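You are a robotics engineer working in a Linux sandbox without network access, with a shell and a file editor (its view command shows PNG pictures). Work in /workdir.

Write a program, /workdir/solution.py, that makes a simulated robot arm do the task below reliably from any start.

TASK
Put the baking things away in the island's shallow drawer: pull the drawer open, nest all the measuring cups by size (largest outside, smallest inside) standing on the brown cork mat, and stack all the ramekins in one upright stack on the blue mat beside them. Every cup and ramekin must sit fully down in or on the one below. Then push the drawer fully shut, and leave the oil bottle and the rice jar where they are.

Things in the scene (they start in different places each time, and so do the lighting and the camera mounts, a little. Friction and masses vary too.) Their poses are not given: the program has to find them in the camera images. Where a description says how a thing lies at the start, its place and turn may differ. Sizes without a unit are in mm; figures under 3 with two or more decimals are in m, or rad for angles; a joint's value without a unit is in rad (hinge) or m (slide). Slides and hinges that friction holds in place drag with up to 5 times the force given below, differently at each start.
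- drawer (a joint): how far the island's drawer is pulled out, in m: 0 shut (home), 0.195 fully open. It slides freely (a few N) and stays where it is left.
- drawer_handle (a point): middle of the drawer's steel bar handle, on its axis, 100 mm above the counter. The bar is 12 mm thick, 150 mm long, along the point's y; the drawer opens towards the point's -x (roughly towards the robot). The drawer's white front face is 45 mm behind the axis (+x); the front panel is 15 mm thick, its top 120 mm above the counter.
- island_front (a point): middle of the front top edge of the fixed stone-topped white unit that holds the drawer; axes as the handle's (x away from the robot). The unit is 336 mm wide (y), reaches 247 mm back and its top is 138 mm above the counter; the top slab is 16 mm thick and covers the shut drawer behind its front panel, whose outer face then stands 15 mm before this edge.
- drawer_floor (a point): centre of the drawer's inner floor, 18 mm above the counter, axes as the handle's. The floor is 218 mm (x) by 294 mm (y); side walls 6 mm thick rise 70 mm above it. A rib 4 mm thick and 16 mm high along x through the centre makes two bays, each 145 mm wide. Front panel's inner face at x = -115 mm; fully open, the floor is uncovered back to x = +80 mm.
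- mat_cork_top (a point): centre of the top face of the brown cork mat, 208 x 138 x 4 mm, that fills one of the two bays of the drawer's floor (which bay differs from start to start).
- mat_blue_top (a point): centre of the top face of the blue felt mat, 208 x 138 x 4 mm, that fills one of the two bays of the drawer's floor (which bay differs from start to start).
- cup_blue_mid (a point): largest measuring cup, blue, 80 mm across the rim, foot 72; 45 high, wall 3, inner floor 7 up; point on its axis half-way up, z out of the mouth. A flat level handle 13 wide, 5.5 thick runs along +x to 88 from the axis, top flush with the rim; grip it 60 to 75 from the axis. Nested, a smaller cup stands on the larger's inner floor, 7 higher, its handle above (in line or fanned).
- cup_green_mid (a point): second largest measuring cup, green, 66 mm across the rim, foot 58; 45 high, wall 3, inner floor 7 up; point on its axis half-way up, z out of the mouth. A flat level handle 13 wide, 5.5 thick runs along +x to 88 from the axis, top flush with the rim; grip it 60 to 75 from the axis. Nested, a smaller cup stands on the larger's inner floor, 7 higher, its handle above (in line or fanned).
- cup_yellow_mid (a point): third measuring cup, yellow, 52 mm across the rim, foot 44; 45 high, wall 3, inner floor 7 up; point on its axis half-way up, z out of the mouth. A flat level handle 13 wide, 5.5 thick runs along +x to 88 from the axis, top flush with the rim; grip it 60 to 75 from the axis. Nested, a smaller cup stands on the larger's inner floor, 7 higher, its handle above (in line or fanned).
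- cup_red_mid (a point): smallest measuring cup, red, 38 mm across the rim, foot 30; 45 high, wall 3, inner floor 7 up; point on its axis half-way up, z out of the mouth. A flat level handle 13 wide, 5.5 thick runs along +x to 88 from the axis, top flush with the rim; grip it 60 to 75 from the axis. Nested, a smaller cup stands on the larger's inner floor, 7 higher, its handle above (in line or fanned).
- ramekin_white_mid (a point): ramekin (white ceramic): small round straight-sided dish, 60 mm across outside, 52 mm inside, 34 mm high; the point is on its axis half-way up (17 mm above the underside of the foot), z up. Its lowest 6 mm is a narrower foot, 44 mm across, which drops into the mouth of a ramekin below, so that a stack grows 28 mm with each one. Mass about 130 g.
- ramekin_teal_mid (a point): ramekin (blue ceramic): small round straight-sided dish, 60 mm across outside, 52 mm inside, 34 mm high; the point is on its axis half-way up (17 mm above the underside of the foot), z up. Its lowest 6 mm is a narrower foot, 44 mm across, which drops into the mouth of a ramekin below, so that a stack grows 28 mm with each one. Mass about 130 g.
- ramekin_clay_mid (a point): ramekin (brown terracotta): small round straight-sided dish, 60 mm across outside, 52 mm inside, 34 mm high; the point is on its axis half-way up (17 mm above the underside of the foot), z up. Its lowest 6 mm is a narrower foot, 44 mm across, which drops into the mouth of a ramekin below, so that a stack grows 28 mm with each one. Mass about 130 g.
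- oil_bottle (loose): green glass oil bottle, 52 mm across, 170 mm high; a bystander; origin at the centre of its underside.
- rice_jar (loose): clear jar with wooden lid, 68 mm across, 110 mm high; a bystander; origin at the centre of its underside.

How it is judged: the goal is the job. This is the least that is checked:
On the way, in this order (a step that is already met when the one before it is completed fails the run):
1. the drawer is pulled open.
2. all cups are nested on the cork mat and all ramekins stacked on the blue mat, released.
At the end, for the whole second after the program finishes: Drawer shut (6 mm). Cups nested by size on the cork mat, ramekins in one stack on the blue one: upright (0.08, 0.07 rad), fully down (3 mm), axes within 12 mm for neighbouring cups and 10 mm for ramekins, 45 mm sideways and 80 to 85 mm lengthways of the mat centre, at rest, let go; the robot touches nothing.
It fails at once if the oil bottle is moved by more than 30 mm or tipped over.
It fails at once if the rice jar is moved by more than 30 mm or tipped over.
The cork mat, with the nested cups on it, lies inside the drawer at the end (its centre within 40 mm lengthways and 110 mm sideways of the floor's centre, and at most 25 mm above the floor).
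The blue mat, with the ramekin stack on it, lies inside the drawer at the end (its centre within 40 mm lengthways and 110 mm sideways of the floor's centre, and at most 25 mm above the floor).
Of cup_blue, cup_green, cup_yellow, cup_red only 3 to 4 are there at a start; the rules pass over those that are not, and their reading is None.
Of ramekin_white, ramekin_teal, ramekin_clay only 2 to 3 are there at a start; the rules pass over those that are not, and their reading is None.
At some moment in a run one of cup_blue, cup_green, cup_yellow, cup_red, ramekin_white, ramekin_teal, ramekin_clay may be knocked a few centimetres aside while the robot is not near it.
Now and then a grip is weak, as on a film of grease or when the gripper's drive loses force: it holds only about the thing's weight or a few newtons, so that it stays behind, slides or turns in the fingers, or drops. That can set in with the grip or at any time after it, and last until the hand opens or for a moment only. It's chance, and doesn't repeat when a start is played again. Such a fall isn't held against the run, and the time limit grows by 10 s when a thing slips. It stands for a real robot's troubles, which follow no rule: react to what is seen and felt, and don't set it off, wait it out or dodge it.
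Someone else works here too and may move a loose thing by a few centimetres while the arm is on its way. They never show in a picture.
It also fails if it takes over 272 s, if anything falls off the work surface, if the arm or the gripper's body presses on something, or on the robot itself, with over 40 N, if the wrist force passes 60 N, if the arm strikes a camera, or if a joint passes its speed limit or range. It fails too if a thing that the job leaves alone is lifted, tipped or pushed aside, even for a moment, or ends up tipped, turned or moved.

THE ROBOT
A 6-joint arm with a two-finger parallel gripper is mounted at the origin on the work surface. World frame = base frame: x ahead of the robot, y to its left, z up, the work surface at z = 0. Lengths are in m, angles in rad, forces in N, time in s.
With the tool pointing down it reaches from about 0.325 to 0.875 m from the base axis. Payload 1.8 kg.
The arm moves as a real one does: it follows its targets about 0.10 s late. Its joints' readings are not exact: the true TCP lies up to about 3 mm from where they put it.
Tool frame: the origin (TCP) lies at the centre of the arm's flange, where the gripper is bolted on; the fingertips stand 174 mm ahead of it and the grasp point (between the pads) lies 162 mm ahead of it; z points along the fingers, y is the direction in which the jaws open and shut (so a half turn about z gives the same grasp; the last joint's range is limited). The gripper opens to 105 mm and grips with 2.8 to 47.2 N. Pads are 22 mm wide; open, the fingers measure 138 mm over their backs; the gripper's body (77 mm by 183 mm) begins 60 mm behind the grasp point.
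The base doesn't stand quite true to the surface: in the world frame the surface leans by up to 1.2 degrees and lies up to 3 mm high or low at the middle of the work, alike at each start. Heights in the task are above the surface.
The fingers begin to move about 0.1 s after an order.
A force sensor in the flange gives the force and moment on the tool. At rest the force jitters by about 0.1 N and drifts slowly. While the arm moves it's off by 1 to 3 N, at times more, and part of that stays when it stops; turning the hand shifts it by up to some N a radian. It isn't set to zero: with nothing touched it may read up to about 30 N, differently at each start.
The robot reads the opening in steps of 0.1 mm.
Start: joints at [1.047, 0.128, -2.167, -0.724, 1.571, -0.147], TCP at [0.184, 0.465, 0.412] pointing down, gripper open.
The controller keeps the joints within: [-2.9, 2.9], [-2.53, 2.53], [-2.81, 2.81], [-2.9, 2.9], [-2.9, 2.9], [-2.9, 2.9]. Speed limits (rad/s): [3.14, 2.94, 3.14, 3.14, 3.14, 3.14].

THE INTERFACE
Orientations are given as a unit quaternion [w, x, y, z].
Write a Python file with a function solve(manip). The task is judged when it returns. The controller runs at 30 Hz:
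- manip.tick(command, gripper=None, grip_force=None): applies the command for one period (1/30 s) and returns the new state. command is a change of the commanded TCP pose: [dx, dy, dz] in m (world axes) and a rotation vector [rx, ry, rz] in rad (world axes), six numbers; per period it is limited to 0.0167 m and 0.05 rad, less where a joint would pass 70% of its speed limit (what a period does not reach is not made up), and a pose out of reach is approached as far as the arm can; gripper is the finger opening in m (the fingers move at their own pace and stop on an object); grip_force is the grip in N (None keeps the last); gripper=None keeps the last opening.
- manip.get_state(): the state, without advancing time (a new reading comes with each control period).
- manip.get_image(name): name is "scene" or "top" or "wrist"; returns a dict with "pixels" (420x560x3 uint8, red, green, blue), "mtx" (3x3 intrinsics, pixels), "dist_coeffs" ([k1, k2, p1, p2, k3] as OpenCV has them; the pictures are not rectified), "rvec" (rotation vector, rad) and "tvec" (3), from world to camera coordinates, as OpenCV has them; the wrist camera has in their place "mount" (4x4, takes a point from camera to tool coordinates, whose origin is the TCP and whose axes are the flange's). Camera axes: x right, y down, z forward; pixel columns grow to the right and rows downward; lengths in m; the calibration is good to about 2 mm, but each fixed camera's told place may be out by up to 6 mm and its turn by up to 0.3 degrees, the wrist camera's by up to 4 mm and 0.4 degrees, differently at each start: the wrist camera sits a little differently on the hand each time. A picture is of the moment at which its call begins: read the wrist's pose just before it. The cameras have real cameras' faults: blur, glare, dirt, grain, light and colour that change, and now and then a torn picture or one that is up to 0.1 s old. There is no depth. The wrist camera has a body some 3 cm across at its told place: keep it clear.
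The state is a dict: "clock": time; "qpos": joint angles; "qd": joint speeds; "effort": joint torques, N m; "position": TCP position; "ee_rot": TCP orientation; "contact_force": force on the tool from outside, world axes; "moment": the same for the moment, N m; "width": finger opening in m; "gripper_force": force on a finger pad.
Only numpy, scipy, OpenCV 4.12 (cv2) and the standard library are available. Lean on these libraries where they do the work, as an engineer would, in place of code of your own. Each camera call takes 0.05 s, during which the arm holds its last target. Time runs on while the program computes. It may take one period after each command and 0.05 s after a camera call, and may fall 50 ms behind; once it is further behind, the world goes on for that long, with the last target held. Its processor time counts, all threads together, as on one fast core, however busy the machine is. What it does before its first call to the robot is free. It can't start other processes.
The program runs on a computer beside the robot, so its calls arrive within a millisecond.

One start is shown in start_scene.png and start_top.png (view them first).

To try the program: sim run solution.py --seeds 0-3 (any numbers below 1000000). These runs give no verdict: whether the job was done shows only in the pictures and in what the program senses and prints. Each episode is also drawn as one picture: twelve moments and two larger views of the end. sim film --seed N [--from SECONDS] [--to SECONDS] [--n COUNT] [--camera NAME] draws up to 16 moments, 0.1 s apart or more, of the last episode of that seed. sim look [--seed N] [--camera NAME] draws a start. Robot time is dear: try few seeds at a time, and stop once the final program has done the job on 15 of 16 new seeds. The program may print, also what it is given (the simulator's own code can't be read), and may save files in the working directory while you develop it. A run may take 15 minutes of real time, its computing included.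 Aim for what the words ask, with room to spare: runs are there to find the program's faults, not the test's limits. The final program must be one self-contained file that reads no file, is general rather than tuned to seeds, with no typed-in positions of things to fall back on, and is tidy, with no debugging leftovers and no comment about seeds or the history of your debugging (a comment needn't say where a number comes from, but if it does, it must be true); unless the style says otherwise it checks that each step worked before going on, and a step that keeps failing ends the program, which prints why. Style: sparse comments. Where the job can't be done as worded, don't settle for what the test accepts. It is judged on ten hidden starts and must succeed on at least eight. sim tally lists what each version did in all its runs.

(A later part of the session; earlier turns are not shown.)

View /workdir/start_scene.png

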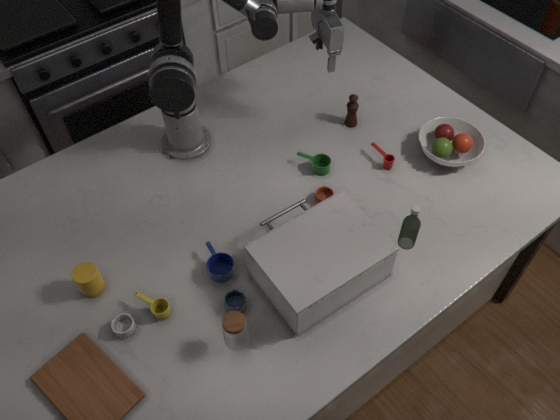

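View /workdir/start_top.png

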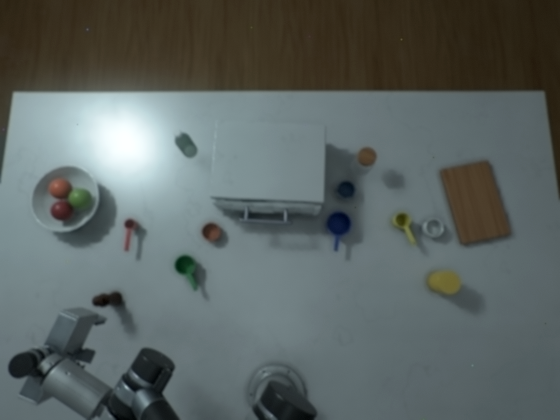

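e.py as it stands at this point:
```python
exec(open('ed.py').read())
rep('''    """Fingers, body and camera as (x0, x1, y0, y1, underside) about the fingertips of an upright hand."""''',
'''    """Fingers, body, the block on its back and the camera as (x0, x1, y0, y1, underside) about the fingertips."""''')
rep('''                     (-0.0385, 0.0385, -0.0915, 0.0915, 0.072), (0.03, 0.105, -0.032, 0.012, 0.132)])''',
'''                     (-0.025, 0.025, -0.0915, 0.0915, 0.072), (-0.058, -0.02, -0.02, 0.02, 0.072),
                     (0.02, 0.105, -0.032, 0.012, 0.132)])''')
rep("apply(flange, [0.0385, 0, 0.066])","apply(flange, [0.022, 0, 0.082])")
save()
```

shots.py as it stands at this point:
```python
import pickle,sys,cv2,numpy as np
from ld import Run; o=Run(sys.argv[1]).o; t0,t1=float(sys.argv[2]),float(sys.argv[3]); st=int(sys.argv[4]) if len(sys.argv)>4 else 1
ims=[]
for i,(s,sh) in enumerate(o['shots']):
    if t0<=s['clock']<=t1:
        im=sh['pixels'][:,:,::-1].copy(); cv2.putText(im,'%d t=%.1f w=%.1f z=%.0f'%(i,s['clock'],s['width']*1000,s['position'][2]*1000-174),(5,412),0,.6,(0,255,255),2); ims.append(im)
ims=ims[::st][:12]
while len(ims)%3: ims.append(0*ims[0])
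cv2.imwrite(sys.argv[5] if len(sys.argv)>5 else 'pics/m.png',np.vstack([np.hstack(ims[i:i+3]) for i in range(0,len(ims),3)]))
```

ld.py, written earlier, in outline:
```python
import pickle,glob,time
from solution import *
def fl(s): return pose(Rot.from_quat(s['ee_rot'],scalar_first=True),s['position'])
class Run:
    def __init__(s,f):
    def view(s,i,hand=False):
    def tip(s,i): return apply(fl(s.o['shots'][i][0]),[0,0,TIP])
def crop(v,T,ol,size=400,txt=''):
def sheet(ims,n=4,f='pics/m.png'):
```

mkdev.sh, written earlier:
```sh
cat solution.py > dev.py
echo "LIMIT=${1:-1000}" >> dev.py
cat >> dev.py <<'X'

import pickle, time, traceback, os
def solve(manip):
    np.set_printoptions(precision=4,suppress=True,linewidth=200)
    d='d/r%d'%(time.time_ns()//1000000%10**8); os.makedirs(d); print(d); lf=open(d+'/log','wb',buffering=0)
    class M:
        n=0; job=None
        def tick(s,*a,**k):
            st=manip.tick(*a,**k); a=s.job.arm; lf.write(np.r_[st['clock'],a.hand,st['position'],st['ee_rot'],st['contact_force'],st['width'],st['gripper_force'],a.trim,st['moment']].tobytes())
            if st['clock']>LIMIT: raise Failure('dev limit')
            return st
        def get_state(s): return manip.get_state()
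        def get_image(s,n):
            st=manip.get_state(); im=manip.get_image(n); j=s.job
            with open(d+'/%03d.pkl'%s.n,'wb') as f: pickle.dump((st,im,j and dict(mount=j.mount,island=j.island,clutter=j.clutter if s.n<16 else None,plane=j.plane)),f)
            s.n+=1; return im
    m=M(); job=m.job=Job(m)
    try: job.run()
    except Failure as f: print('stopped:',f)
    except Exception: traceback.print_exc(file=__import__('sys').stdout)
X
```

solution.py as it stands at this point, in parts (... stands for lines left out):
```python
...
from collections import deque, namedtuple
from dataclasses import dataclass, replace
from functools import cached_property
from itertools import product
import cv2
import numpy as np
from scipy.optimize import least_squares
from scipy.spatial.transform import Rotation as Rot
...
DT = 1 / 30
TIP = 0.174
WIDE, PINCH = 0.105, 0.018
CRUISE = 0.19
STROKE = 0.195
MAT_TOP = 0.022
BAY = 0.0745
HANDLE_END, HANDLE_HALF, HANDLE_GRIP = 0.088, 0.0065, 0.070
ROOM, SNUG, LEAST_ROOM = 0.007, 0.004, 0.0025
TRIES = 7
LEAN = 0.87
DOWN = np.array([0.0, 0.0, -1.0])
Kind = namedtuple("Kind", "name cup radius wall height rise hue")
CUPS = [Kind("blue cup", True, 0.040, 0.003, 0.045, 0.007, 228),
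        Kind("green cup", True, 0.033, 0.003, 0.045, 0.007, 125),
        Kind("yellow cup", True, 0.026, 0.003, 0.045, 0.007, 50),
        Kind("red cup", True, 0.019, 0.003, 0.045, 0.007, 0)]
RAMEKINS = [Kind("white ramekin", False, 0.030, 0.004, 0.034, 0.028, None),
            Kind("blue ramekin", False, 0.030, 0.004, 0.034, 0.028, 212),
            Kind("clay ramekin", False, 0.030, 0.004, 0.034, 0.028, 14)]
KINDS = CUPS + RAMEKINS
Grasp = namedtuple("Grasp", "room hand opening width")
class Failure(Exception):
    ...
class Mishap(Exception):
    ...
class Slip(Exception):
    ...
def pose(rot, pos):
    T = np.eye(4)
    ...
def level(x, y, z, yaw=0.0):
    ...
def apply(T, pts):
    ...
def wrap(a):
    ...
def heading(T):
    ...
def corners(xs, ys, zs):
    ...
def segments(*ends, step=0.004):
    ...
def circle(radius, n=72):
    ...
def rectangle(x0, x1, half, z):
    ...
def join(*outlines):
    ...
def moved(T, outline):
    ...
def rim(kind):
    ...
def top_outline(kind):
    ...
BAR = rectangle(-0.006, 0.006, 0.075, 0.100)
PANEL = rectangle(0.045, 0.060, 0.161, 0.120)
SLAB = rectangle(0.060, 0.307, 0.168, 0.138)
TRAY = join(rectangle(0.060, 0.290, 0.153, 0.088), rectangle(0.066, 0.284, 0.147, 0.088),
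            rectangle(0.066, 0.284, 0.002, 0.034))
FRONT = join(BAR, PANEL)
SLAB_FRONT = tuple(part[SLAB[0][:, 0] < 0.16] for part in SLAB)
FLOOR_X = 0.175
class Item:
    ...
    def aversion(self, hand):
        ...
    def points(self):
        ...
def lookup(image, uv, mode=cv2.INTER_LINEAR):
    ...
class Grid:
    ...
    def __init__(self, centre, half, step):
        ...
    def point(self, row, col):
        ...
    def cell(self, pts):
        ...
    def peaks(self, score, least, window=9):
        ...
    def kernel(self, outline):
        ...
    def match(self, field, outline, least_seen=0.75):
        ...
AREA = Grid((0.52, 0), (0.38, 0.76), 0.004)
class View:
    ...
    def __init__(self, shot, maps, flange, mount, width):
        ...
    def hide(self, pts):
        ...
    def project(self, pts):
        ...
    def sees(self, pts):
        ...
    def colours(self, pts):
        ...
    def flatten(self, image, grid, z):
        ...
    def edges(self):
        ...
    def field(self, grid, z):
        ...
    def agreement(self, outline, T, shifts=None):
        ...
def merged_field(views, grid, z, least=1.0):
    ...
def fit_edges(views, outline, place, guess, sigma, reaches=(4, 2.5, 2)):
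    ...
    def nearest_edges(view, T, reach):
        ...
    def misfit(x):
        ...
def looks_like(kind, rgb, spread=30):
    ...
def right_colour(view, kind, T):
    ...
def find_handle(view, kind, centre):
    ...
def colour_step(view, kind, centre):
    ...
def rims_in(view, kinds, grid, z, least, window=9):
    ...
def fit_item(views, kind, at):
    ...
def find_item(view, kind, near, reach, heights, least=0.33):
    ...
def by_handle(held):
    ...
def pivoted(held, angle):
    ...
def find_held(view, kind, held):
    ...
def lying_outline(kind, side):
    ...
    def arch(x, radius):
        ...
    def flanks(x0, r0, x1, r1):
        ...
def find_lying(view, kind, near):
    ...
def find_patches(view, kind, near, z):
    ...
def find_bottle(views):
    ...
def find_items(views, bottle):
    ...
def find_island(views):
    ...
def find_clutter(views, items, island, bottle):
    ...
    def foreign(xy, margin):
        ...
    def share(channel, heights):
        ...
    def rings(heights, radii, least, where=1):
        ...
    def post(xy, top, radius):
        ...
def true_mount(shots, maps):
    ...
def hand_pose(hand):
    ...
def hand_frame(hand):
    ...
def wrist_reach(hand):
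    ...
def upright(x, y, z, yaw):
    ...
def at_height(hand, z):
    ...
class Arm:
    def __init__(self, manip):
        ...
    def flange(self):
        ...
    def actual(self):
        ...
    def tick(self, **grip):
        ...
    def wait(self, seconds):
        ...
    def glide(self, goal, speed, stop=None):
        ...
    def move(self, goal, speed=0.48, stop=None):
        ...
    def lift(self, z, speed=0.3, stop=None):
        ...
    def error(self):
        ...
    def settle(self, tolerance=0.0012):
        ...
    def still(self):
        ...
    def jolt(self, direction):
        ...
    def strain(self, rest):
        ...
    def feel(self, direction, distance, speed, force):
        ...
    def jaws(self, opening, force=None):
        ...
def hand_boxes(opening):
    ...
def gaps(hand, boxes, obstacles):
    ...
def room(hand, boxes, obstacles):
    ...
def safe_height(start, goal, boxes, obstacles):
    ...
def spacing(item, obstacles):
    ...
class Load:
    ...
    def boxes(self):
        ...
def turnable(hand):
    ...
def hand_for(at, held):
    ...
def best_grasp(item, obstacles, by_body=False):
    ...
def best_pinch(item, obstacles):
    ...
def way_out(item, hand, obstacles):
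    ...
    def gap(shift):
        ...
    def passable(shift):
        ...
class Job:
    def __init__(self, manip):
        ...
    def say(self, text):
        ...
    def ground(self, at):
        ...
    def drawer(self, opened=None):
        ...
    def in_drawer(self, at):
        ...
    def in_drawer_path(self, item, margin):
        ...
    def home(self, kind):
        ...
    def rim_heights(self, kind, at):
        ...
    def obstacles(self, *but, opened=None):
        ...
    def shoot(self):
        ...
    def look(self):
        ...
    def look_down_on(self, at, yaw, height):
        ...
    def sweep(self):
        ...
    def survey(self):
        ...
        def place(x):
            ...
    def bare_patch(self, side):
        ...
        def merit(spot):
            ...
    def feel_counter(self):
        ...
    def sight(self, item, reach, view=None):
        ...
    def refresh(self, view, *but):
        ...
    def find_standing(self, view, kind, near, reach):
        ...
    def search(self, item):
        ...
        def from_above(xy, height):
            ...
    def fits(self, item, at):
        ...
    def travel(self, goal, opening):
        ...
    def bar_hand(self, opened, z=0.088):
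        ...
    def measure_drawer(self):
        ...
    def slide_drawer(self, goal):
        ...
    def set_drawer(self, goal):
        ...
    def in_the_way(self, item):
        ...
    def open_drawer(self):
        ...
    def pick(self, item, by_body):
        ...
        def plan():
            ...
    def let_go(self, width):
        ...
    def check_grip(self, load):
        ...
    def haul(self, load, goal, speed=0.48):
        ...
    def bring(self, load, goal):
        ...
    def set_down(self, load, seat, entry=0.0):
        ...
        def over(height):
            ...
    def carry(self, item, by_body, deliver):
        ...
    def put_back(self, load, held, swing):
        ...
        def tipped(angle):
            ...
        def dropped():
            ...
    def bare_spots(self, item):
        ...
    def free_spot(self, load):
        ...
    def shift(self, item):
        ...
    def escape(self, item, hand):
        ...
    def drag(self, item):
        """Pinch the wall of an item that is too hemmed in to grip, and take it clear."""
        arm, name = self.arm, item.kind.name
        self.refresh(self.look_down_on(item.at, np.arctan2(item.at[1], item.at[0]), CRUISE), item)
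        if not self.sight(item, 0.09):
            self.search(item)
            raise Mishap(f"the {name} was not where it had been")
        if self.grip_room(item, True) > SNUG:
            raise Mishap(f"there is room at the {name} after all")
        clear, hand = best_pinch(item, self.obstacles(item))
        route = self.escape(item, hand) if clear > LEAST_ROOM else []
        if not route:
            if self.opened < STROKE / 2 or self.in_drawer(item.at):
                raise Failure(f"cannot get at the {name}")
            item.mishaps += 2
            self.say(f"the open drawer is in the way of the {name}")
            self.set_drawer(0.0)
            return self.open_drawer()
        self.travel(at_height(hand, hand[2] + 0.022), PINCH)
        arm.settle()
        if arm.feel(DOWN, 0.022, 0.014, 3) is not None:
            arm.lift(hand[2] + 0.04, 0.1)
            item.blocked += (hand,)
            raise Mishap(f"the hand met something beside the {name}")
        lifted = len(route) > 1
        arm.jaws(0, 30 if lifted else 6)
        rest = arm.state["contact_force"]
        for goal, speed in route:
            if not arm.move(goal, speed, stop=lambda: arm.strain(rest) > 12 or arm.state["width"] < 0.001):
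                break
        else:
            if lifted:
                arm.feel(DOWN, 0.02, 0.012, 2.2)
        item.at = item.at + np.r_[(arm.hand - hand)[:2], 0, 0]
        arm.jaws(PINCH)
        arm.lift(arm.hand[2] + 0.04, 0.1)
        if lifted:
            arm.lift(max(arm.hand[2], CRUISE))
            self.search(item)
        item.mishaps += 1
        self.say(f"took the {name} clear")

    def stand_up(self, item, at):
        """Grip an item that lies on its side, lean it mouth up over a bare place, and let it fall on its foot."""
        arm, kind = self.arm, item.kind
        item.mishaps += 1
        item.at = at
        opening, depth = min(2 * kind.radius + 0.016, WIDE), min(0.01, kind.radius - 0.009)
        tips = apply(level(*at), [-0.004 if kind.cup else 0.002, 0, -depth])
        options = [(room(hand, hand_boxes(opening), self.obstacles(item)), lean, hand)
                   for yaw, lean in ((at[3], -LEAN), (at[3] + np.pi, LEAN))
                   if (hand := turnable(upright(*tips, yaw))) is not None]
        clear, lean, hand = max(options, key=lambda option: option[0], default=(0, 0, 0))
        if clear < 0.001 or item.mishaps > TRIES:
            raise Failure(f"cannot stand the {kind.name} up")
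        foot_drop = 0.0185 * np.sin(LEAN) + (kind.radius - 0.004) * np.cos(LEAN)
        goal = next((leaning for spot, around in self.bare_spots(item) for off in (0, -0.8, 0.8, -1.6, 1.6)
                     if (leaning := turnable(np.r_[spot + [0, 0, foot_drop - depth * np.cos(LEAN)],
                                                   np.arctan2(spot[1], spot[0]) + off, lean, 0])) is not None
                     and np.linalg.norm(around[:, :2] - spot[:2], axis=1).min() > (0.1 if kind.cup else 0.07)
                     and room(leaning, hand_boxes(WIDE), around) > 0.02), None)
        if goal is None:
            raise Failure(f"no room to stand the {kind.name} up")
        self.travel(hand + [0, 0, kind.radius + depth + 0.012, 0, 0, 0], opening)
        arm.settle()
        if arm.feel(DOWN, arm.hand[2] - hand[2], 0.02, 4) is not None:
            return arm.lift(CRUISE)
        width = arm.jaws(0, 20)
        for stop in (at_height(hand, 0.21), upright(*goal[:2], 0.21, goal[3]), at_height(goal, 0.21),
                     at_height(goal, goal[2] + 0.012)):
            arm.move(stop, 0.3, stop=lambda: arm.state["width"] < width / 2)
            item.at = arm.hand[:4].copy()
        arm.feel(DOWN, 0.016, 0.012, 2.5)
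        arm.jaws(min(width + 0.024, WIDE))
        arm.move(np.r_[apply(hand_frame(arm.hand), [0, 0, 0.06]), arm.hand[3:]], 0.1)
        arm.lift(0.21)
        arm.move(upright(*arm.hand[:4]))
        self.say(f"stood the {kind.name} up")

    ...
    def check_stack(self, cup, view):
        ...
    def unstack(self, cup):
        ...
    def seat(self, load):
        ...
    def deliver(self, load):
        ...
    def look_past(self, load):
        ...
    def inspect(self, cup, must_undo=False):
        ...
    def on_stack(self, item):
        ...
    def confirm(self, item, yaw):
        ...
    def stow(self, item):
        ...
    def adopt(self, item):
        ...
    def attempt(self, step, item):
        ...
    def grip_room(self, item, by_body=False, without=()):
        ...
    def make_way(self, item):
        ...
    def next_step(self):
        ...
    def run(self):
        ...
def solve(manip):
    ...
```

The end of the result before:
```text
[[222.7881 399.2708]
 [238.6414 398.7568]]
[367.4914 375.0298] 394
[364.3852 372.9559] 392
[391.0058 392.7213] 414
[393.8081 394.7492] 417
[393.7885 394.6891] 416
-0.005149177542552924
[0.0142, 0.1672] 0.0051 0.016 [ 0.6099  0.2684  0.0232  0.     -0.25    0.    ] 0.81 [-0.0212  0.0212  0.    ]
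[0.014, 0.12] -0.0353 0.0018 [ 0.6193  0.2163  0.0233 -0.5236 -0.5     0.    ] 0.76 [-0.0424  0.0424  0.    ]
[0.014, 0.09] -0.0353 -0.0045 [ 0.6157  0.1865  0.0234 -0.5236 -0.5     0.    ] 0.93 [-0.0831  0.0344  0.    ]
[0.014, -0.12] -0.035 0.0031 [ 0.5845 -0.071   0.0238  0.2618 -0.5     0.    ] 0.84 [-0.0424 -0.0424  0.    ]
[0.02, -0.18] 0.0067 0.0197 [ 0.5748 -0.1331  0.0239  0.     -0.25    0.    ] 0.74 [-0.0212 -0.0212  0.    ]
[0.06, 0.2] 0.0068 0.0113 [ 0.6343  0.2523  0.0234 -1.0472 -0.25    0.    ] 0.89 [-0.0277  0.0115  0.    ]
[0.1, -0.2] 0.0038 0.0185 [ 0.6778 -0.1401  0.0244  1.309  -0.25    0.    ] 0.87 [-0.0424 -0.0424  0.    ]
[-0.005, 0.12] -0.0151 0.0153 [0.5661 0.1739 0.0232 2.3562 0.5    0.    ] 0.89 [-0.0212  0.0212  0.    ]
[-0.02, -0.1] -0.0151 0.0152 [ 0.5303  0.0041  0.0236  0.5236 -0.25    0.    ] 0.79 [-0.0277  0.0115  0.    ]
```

```bash
cd /workdir && cat > e.py <<'X'
exec(open('ed.py').read())
between('''        if not route:
            if self.opened''','''        self.travel(at_height(hand, hand[2] + 0.022)''','''        if not route:
            return self.free_from_drawer(item)
''')
rep('''    def stand_up(self, item, at):''','''    def free_from_drawer(self, item):
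        """Part the drawer from an item on the counter: shut it if it is open, else let it push the item out first."""
        was_open = self.opened > STROKE / 2
        if self.in_drawer(item.at) or not (was_open or self.in_drawer_path(item, 0)):
            raise Failure(f"cannot get at the {item.kind.name}")
        item.mishaps += 2
        self.say(f"the drawer is in the way of the {item.kind.name}")
        if not was_open:
            self.set_drawer(STROKE)
            item.at[:3] -= STROKE * self.island[:3, 0]
        self.set_drawer(0.0)
        self.search(item)
        if was_open:
            self.open_drawer()

    def stand_up(self, item, at):''')
save()
X
python3 e.py; python3 -m pyflakes solution.py; awk 'length>120' solution.py; sh mkdev.sh 110; cat >> dev.py <<'X'
Job.escape=lambda s,i,h: []
_g=Job.grip_room
Job.grip_room=lambda s,i,b=False,w=(): (lambda v: v-0.006 if v<0.01 else v)(_g(s,i,b,w))
X
sim run dev.py --seeds 15,100 | cut -c1-200;  sim run solution.py --seeds 100,108-110 | cut -c1-200
```

```text
seed 15: ran (111.32 s, 2.99 s of it while the program computed)
  peaks (forces smoothed over 0.04 s; joint_speed as a share of its limit): {'wrist_N': 37.68, 'joint_speed': 0.57}; upsets: ['ramekin_white knocked at 35.0 s']
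  printed:
    d/r24701602
      16.4 s  found clay ramekin, red cup, blue cup, yellow cup, blue ramekin, green cup, white ramekin
      38.2 s  lost sight of the white ramekin
      39.7 s  the drawer is in the way of the white ramekin
      52.2 s  the drawer is 194.4 mm out
      64.2 s  the drawer is -3.4 mm out
      73.5 s  moved the white ramekin out of the way
      88.0 s  the drawer is 194.5 mm out
      99.6 s  the clay ramekin is put away
    stopped: dev limit
seed 100: ran (111.32 s, 2.36 s of it while the program computed)
  peaks (forces smoothed over 0.04 s; joint_speed as a share of its limit): {'wrist_N': 33.6, 'joint_speed': 0.56}; upsets: ['ramekin_clay knocked at 7.9 s']
  printed:
    d/r24701591
      16.4 s  found red cup, white ramekin, blue cup, clay ramekin, green cup, yellow cup
      41.3 s  moved the red cup out of the way
      43.4 s  the drawer is in the way of the clay ramekin
      55.2 s  the drawer is 192.2 mm out
      67.7 s  the drawer is -2.8 mm out
      77.0 s  moved the clay ramekin out of the way
      91.0 s  the drawer is 192.2 mm out
     104.5 s  the white ramekin is put away
    stopped: dev limit
seed 15 drawn, picture: /workdir/pics/film_70_15.png
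seed 100 drawn, picture: /workdir/pics/film_70_100.png
2 run
seed 100: ran (78.99 s, 2.79 s of it while the program computed)
  peaks (forces smoothed over 0.04 s; joint_speed as a share of its limit): {'wrist_N': 33.53, 'joint_speed': 0.45}; upsets: ['ramekin_clay knocked at 7.9 s']
  printed:
      16.4 s  found red cup, white ramekin, blue cup, clay ramekin, green cup, yellow cup
      41.6 s  moved the red cup out of the way
      47.0 s  lost sight of the clay ramekin
      52.0 s  lost sight of the clay ramekin
      57.1 s  lost sight of the clay ramekin
      62.2 s  lost sight of the clay ramekin
      67.4 s  lost sight of the clay ramekin
      72.5 s  lost sight of the clay ramekin
      77.6 s  lost sight of the clay ramekin
    stopped: the clay ramekin has gone wrong 7 times
seed 108: ran (149.63 s, 2.37 s of it while the program computed)
  peaks (forces smoothed over 0.04 s; joint_speed as a share of its limit): {'wrist_N': 33.69, 'joint_speed': 0.56}; upsets: ['cup_blue was moved 27 mm at 19.6 s', 'cup_red knocked at 52.2 s']
  printed:
      16.4 s  found red cup, blue cup, clay ramekin, green cup, blue ramekin
      44.4 s  the blue cup slipped
      59.6 s  the drawer is 192.7 mm out
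      65.8 s  the clay ramekin slipped
      76.5 s  the clay ramekin is put away
      90.7 s  the blue ramekin is put away
     104.7 s  the blue cup is put away
     118.8 s  the green cup is put away
     132.7 s  the red cup is put away
     148.3 s  the drawer is -2.5 mm out
     148.3 s  done
seed 109: ran (129.01 s, 2.31 s of it while the program computed)
  peaks (forces smoothed over 0.04 s; joint_speed as a share of its limit): {'wrist_N': 29.86, 'joint_speed': 0.52}
  printed:
      16.4 s  found red cup, yellow cup, blue cup, blue ramekin, white ramekin
      48.0 s  the drawer is 192.7 mm out
      61.1 s  the blue ramekin is put away
      74.0 s  the white ramekin is put away
      85.9 s  the blue cup is put away
      99.7 s  the yellow cup is put away
     112.9 s  the red cup is put away
     127.7 s  the drawer is -1.7 mm out
     127.7 s  done
seed 110: stopped at 292.01 s: out of time (292.01 s, 3.41 s of it while the program computed)
  peaks (forces smoothed over 0.04 s; joint_speed as a share of its limit): {'wrist_N': 35.69, 'joint_speed': 0.48}; upsets: ['cup_red knocked at 47.3 s']
  printed:
      16.4 s  found blue cup, red cup, clay ramekin, green cup, yellow cup, blue ramekin
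      49.9 s  the drawer is 193.3 mm out
      63.0 s  the clay ramekin is put away
      76.1 s  the blue ramekin is put away
      89.5 s  the blue cup is put away
      96.2 s  the green cup slipped
     107.2 s  the green cup is put away
     114.3 s  the yellow cup slipped
     127.3 s  the green cup has to be placed again
     127.3 s  the yellow cup did not go onto its stack
     136.3 s  moved the green cup out of the way
     146.6 s  the green cup did not land at the right height
     153.0 s  the green cup did not land at the right height
     159.6 s  the green cup did not land at the right height
     167.2 s  the blue cup has to be placed again
     167.2 s  the green cup did not go onto its stack
     175.4 s  the blue cup is put away
     186.2 s  the green cup did not land at the right height
     192.7 s  the green cup did not land at the right height
     199.2 s  the green cup did not land at the right height
     206.9 s  the blue cup has to be placed again
     206.9 s  the green cup did not go onto its stack
     214.9 s  the blue cup is put away
     225.6 s  the green cup did not land at the right height
     232.1 s  the green cup did not land at the right height
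     238.6 s  the green cup did not land at the right height
     246.0 s  the blue cup has to be placed again
     246.0 s  the green cup did not go onto its stack
     254.1 s  the blue cup is put away
     264.9 s  the green cup did not land at the right height
     271.4 s  the green cup did not land at the right height
     277.9 s  the green cup did not land at the right height
     285.9 s  the blue cup has to be placed again
     285.9 s  the green cup did not go onto its stack
seed 100 drawn, picture: /workdir/pics/film_74_100.png
seed 108 drawn, picture: /workdir/pics/film_74_108.png
seed 109 drawn, picture: /workdir/pics/film_74_109.png
seed 110 drawn, picture: /workdir/pics/film_74_110.png
4 run
```

```bash
cd /workdir && sh mkdev.sh 55; cp dev.py dev1.py; sh mkdev.sh 150; (sim run dev1.py --seeds 100 | cut -c1-200; sim run dev.py --seeds 110 | cut -c1-200)
```

View /workdir/pics/film_74_110.png

```text
seed 100: ran (56.31 s, 1.96 s of it while the program computed)
  peaks (forces smoothed over 0.04 s; joint_speed as a share of its limit): {'wrist_N': 33.6, 'joint_speed': 0.45}; upsets: ['ramekin_clay knocked at 7.9 s']
  printed:
    d/r25854822
      16.4 s  found red cup, white ramekin, blue cup, clay ramekin, green cup, yellow cup
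      41.1 s  moved the red cup out of the way
      46.6 s  lost sight of the clay ramekin
      51.6 s  lost sight of the clay ramekin
    stopped: dev limit
seed 100 drawn, picture: /workdir/pics/film_75_100.png
1 run
seed 110: ran (151.33 s, 3.18 s of it while the program computed)
  peaks (forces smoothed over 0.04 s; joint_speed as a share of its limit): {'wrist_N': 35.3, 'joint_speed': 0.48}; upsets: ['cup_red knocked at 47.3 s']
  printed:
    d/r25969193
      16.4 s  found blue cup, red cup, clay ramekin, green cup, yellow cup, blue ramekin
      50.1 s  the drawer is 193.2 mm out
      63.0 s  the clay ramekin is put away
      76.0 s  the blue ramekin is put away
      89.4 s  the blue cup is put away
     101.4 s  the green cup is put away
     116.0 s  the green cup has to be placed again
     116.0 s  the yellow cup did not go onto its stack
     125.0 s  moved the green cup out of the way
     135.4 s  the green cup did not land at the right height
     141.9 s  the green cup did not land at the right height
     148.3 s  the green cup did not land at the right height
    stopped: dev limit
seed 110 drawn, picture: /workdir/pics/film_76_110.png
1 run
```

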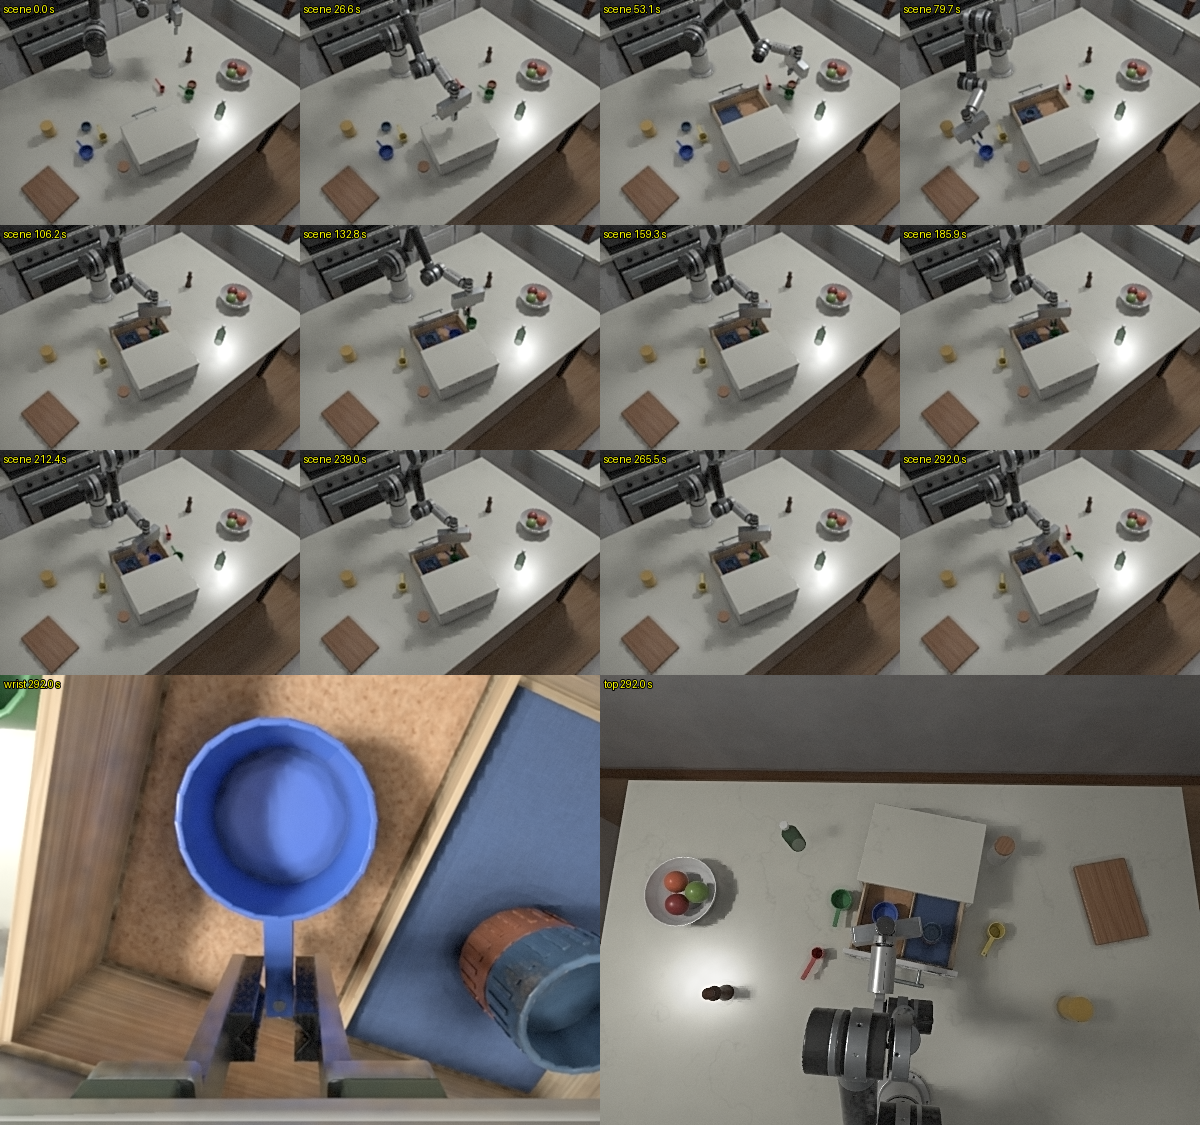

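```bash
cd /workdir && python3 shots.py d/r25969193 96 136 2; python3 - <<'X'
from ld import *
r=Run('d/r25969193'); trace(r,97.5,100.5,6); print(); trace(r,132.5,135.5,6)
np.set_printoptions(precision=4)
for i,(s,sh) in enumerate(r.o['shots']):
    if 86<s['clock']<137:
        v=r.view(i); out=[]
        for k,z in ((CUPS[0],.067),(CUPS[1],.074)):
            c=apply(r.o['island'],[-.193+.183,.0745,z]); at=find_item(v,k,c,.05,[c[2]]); out.append(None if at is None else (np.round(at,4),round(v.agreement(rim(k),level(*at)),2)))
        print(i,round(s['clock'],1),r.tip(i),out)
X
```

View /workdir/pics/m.png

```text
97.52 [473.   92.2 109.4] err [0.3 0.  0.9] F [0. 0. 0.] w 12.6 35.0 trim [0. 0. 0.]
97.72 [473.   92.2 104.4] err [1.9 0.1 6.4] F [-0.   0.3  0.5] w 12.6 35.0 trim [0. 0. 0.]
97.92 [473.   92.2  98.4] err [0.5 0.  4.1] F [ 0.3 -0.  -0.4] w 12.6 35.0 trim [0. 0. 0.]
98.12 [473.   92.2  92.4] err [0.3 0.  3.5] F [0.6 0.3 0.6] w 12.6 35.0 trim [0. 0. 0.]
98.32 [473.   92.2  86.4] err [0.4 0.  3.7] F [-0.2 -0.3  0.4] w 12.6 35.0 trim [0. 0. 0.]
98.52 [473.   92.2  80.4] err [0.4 0.  3.6] F [-0.6 -0.1  0.5] w 12.6 35.0 trim [0. 0. 0.]
98.72 [473.   92.2  74.4] err [0.4 0.  3.6] F [ 0.4 -0.   0.2] w 12.6 35.0 trim [0. 0. 0.]
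98.92 [473.   92.2  69.4] err [0.4 0.  2.6] F [ 0.1 -0.5  0.9] w 12.6 35.0 trim [0. 0. 0.]
99.12 [473.   92.2  68.2] err [0.2 0.  1.4] F [0.  0.1 0.6] w 12.6 35.0 trim [0. 0. 0.]
99.32 [473.   92.2  65.8] err [0.6 0.1 2.5] F [-0.  -0.3  0.3] w 12.6 35.0 trim [0. 0. 0.]
99.52 [473.   92.2  63.4] err [0.5 0.  2. ] F [ 0.2 -0.2  0.4] w 12.6 35.0 trim [0. 0. 0.]
99.72 [473.   92.2  61. ] err [0.6 0.1 2.2] F [-0.2  0.   2.6] w 12.6 35.0 trim [0. 0. 0.]
99.92 [473.   92.2  64.4] err [ 1.   0.  -1.5] F [ 0.6 -0.7  2.8] w 12.6 35.0 trim [0. 0. 0.]
100.12 [473.   92.2  64.4] err [ 0.4  0.  -0.3] F [-0.  -0.4  0.9] w 20.6 0.0 trim [0. 0. 0.]
100.32 [473.   92.2  78.9] err [ -0.9  -0.  -12.9] F [ 0.6  0.  -0.3] w 22.5 0.0 trim [0. 0. 0.]

132.50 [477.4  93.5 115.3] err [ 2.8  0.2 18.1] F [0. 0. 0.] w 12.6 35.0 trim [0. 0. 0.]
132.75 [477.6  93.7 110. ] err [-0.6 -0.1 -0.1] F [ 0.5 -0.5 -1.2] w 12.6 35.0 trim [0. 0. 0.]
132.95 [477.6  93.7 108. ] err [ 0.5 -0.   3. ] F [-0.2 -0.4 -1.7] w 12.6 35.0 trim [0. 0. 0.]
133.15 [477.6  93.7 102. ] err [ 1.2 -0.   5.7] F [ 0.5 -0.8 -1. ] w 12.6 35.0 trim [0. 0. 0.]
133.35 [477.6  93.7  96. ] err [ 0.3 -0.1  3.5] F [ 0.5 -0.5 -1.2] w 12.6 35.0 trim [0. 0. 0.]
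133.55 [477.6  93.7  90. ] err [ 0.4 -0.   3.6] F [ 0.5 -1.  -1.3] w 12.6 35.0 trim [0. 0. 0.]
133.75 [477.6  93.7  84. ] err [ 0.4 -0.   3.6] F [ 0.1 -0.4 -0.2] w 12.6 35.0 trim [0. 0. 0.]
133.95 [477.6  93.7  78. ] err [ 0.3 -0.   3.6] F [ 0.7 -0.6 -0.6] w 12.6 35.0 trim [0. 0. 0.]
134.15 [477.6  93.7  72. ] err [ 0.4 -0.   3.6] F [ 0.2 -0.3 -1.2] w 12.6 35.0 trim [0. 0. 0.]
134.35 [477.6  93.7  70. ] err [-0.1 -0.1  0.1] F [ 0.1 -0.7 -1.8] w 12.6 35.0 trim [0. 0. 0.]
134.55 [477.6  93.7  67.6] err [ 0.7 -0.   2.7] F [ 0.1 -0.6 -0.6] w 12.6 35.0 trim [0. 0. 0.]
134.75 [477.6  93.7  65.2] err [ 0.5 -0.   2.1] F [ 0.2 -0.6 -1.1] w 12.6 35.0 trim [0. 0. 0.]
134.95 [477.6  93.7  62.8] err [ 0.5 -0.   2. ] F [ 0.7 -0.3 -1.3] w 12.6 35.0 trim [0. 0. 0.]
135.15 [477.6  93.7  60.4] err [ 0.6 -0.   2.1] F [ 0.2 -0.8 -1.3] w 12.6 35.0 trim [0. 0. 0.]
135.35 [477.6  93.7  59. ] err [ 0.2 -0.1  1. ] F [ 0.1 -1.1 -1.3] w 12.6 35.0 trim [0. 0. 0.]
38 89.4 [0.4489 0.0521 0.1259] [(array([0.5338, 0.0557, 0.0672, 3.2932]), np.float64(0.9)), None]
39 91.2 [0.4755 0.3103 0.1899] [None, None]
40 92.2 [0.4773 0.3109 0.0694] [None, None]
41 94.2 [0.478 0.308 0.048] [None, None]
42 95.3 [0.4773 0.3077 0.1818] [None, None]
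43 96.0 [0.4813 0.2023 0.1821] [(array([0.5322, 0.055 , 0.0672, 3.2633]), np.float64(0.86)), None]
44 96.2 [0.4804 0.1981 0.1812] [(array([0.5323, 0.0557, 0.0672, 3.2724]), np.float64(0.85)), None]
45 96.9 [0.4736 0.0959 0.1411] [None, None]
46 97.3 [0.4741 0.0922 0.1186] [None, None]
47 101.4 [0.4676 0.107  0.127 ] [(array([0.5333, 0.0559, 0.0672, 3.2926]), np.float64(0.83)), (array([0.5343, 0.0556, 0.0742, 2.5984]), np.float64(0.87))]
48 103.8 [ 0.4321 -0.2681  0.1912] [None, None]
49 105.0 [ 0.4306 -0.2702  0.0717] [None, None]
50 107.0 [ 0.4303 -0.2709  0.0499] [None, None]
51 108.0 [ 0.4296 -0.2703  0.1816] [None, None]
52 109.1 [ 0.4313 -0.0596  0.1812] [(array([0.5357, 0.0569, 0.0672, 3.3017]), np.float64(0.8)), None]
53 109.2 [ 0.4308 -0.0573  0.1807] [(array([0.5357, 0.0562, 0.0672, 3.2934]), np.float64(0.81)), None]
54 109.4 [ 0.4305 -0.0573  0.1806] [(array([0.5357, 0.0562, 0.0672, 3.2932]), np.float64(0.81)), None]
55 110.4 [ 0.4321 -0.2421  0.1372] [None, None]
56 111.5 [ 0.436  -0.2505  0.0458] [None, None]
57 116.0 [0.4784 0.0592 0.2818] [(array([0.5347, 0.0563, 0.0672, 3.2924]), np.float64(0.83)), (array([0.5357, 0.056 , 0.0742, 2.5988]), np.float64(0.86))]
58 117.3 [0.4772 0.0919 0.1911] [(array([0.5338, 0.056 , 0.0672, 3.2935]), np.float64(0.83)), (array([0.5348, 0.0558, 0.0742, 2.5973]), np.float64(0.82))]
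59 118.5 [0.4749 0.0928 0.0936] [(array([0.5333, 0.056 , 0.0672, 3.2944]), np.float64(0.84)), (array([0.5343, 0.0556, 0.0742, 2.5994]), np.float64(0.83))]
60 120.5 [0.4755 0.0919 0.0716] [None, None]
61 121.1 [0.4712 0.0918 0.134 ] [None, (array([0.531 , 0.0593, 0.0742, 2.5242]), np.float64(0.44))]
62 121.8 [0.5128 0.2    0.1362] [(array([0.5324, 0.0565, 0.0672, 3.2812]), np.float64(0.86)), None]
63 122.9 [0.5189 0.2082 0.0452] [None, None]
64 126.2 [0.5146 0.2082 0.1911] [(array([0.5323, 0.0563, 0.0672, 3.2716]), np.float64(0.86)), None]
65 127.5 [0.5148 0.2083 0.0656] [None, None]
66 129.8 [0.5174 0.2078 0.045 ] [None, None]
67 130.9 [0.5134 0.2067 0.1803] [(array([0.5323, 0.0562, 0.0672, 3.2704]), np.float64(0.86)), None]
68 131.3 [0.4876 0.2001 0.1799] [(array([0.5317, 0.0556, 0.0672, 3.2704]), np.float64(0.86)), None]
69 131.5 [0.483  0.199  0.1825] [(array([0.5323, 0.0558, 0.0672, 3.2728]), np.float64(0.85)), None]
70 132.2 [0.478  0.0971 0.1408] [None, None]
71 132.6 [0.4787 0.0937 0.119 ] [None, None]
72 135.4 [0.4774 0.0936 0.0596] [(array([0.5331, 0.0563, 0.0672, 3.2978]), np.float64(0.84)), (array([0.5345, 0.0503, 0.0742, 2.4777]), np.float64(0.57))]
73 136.5 [0.4757 0.0935 0.1165] [None, None]
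```

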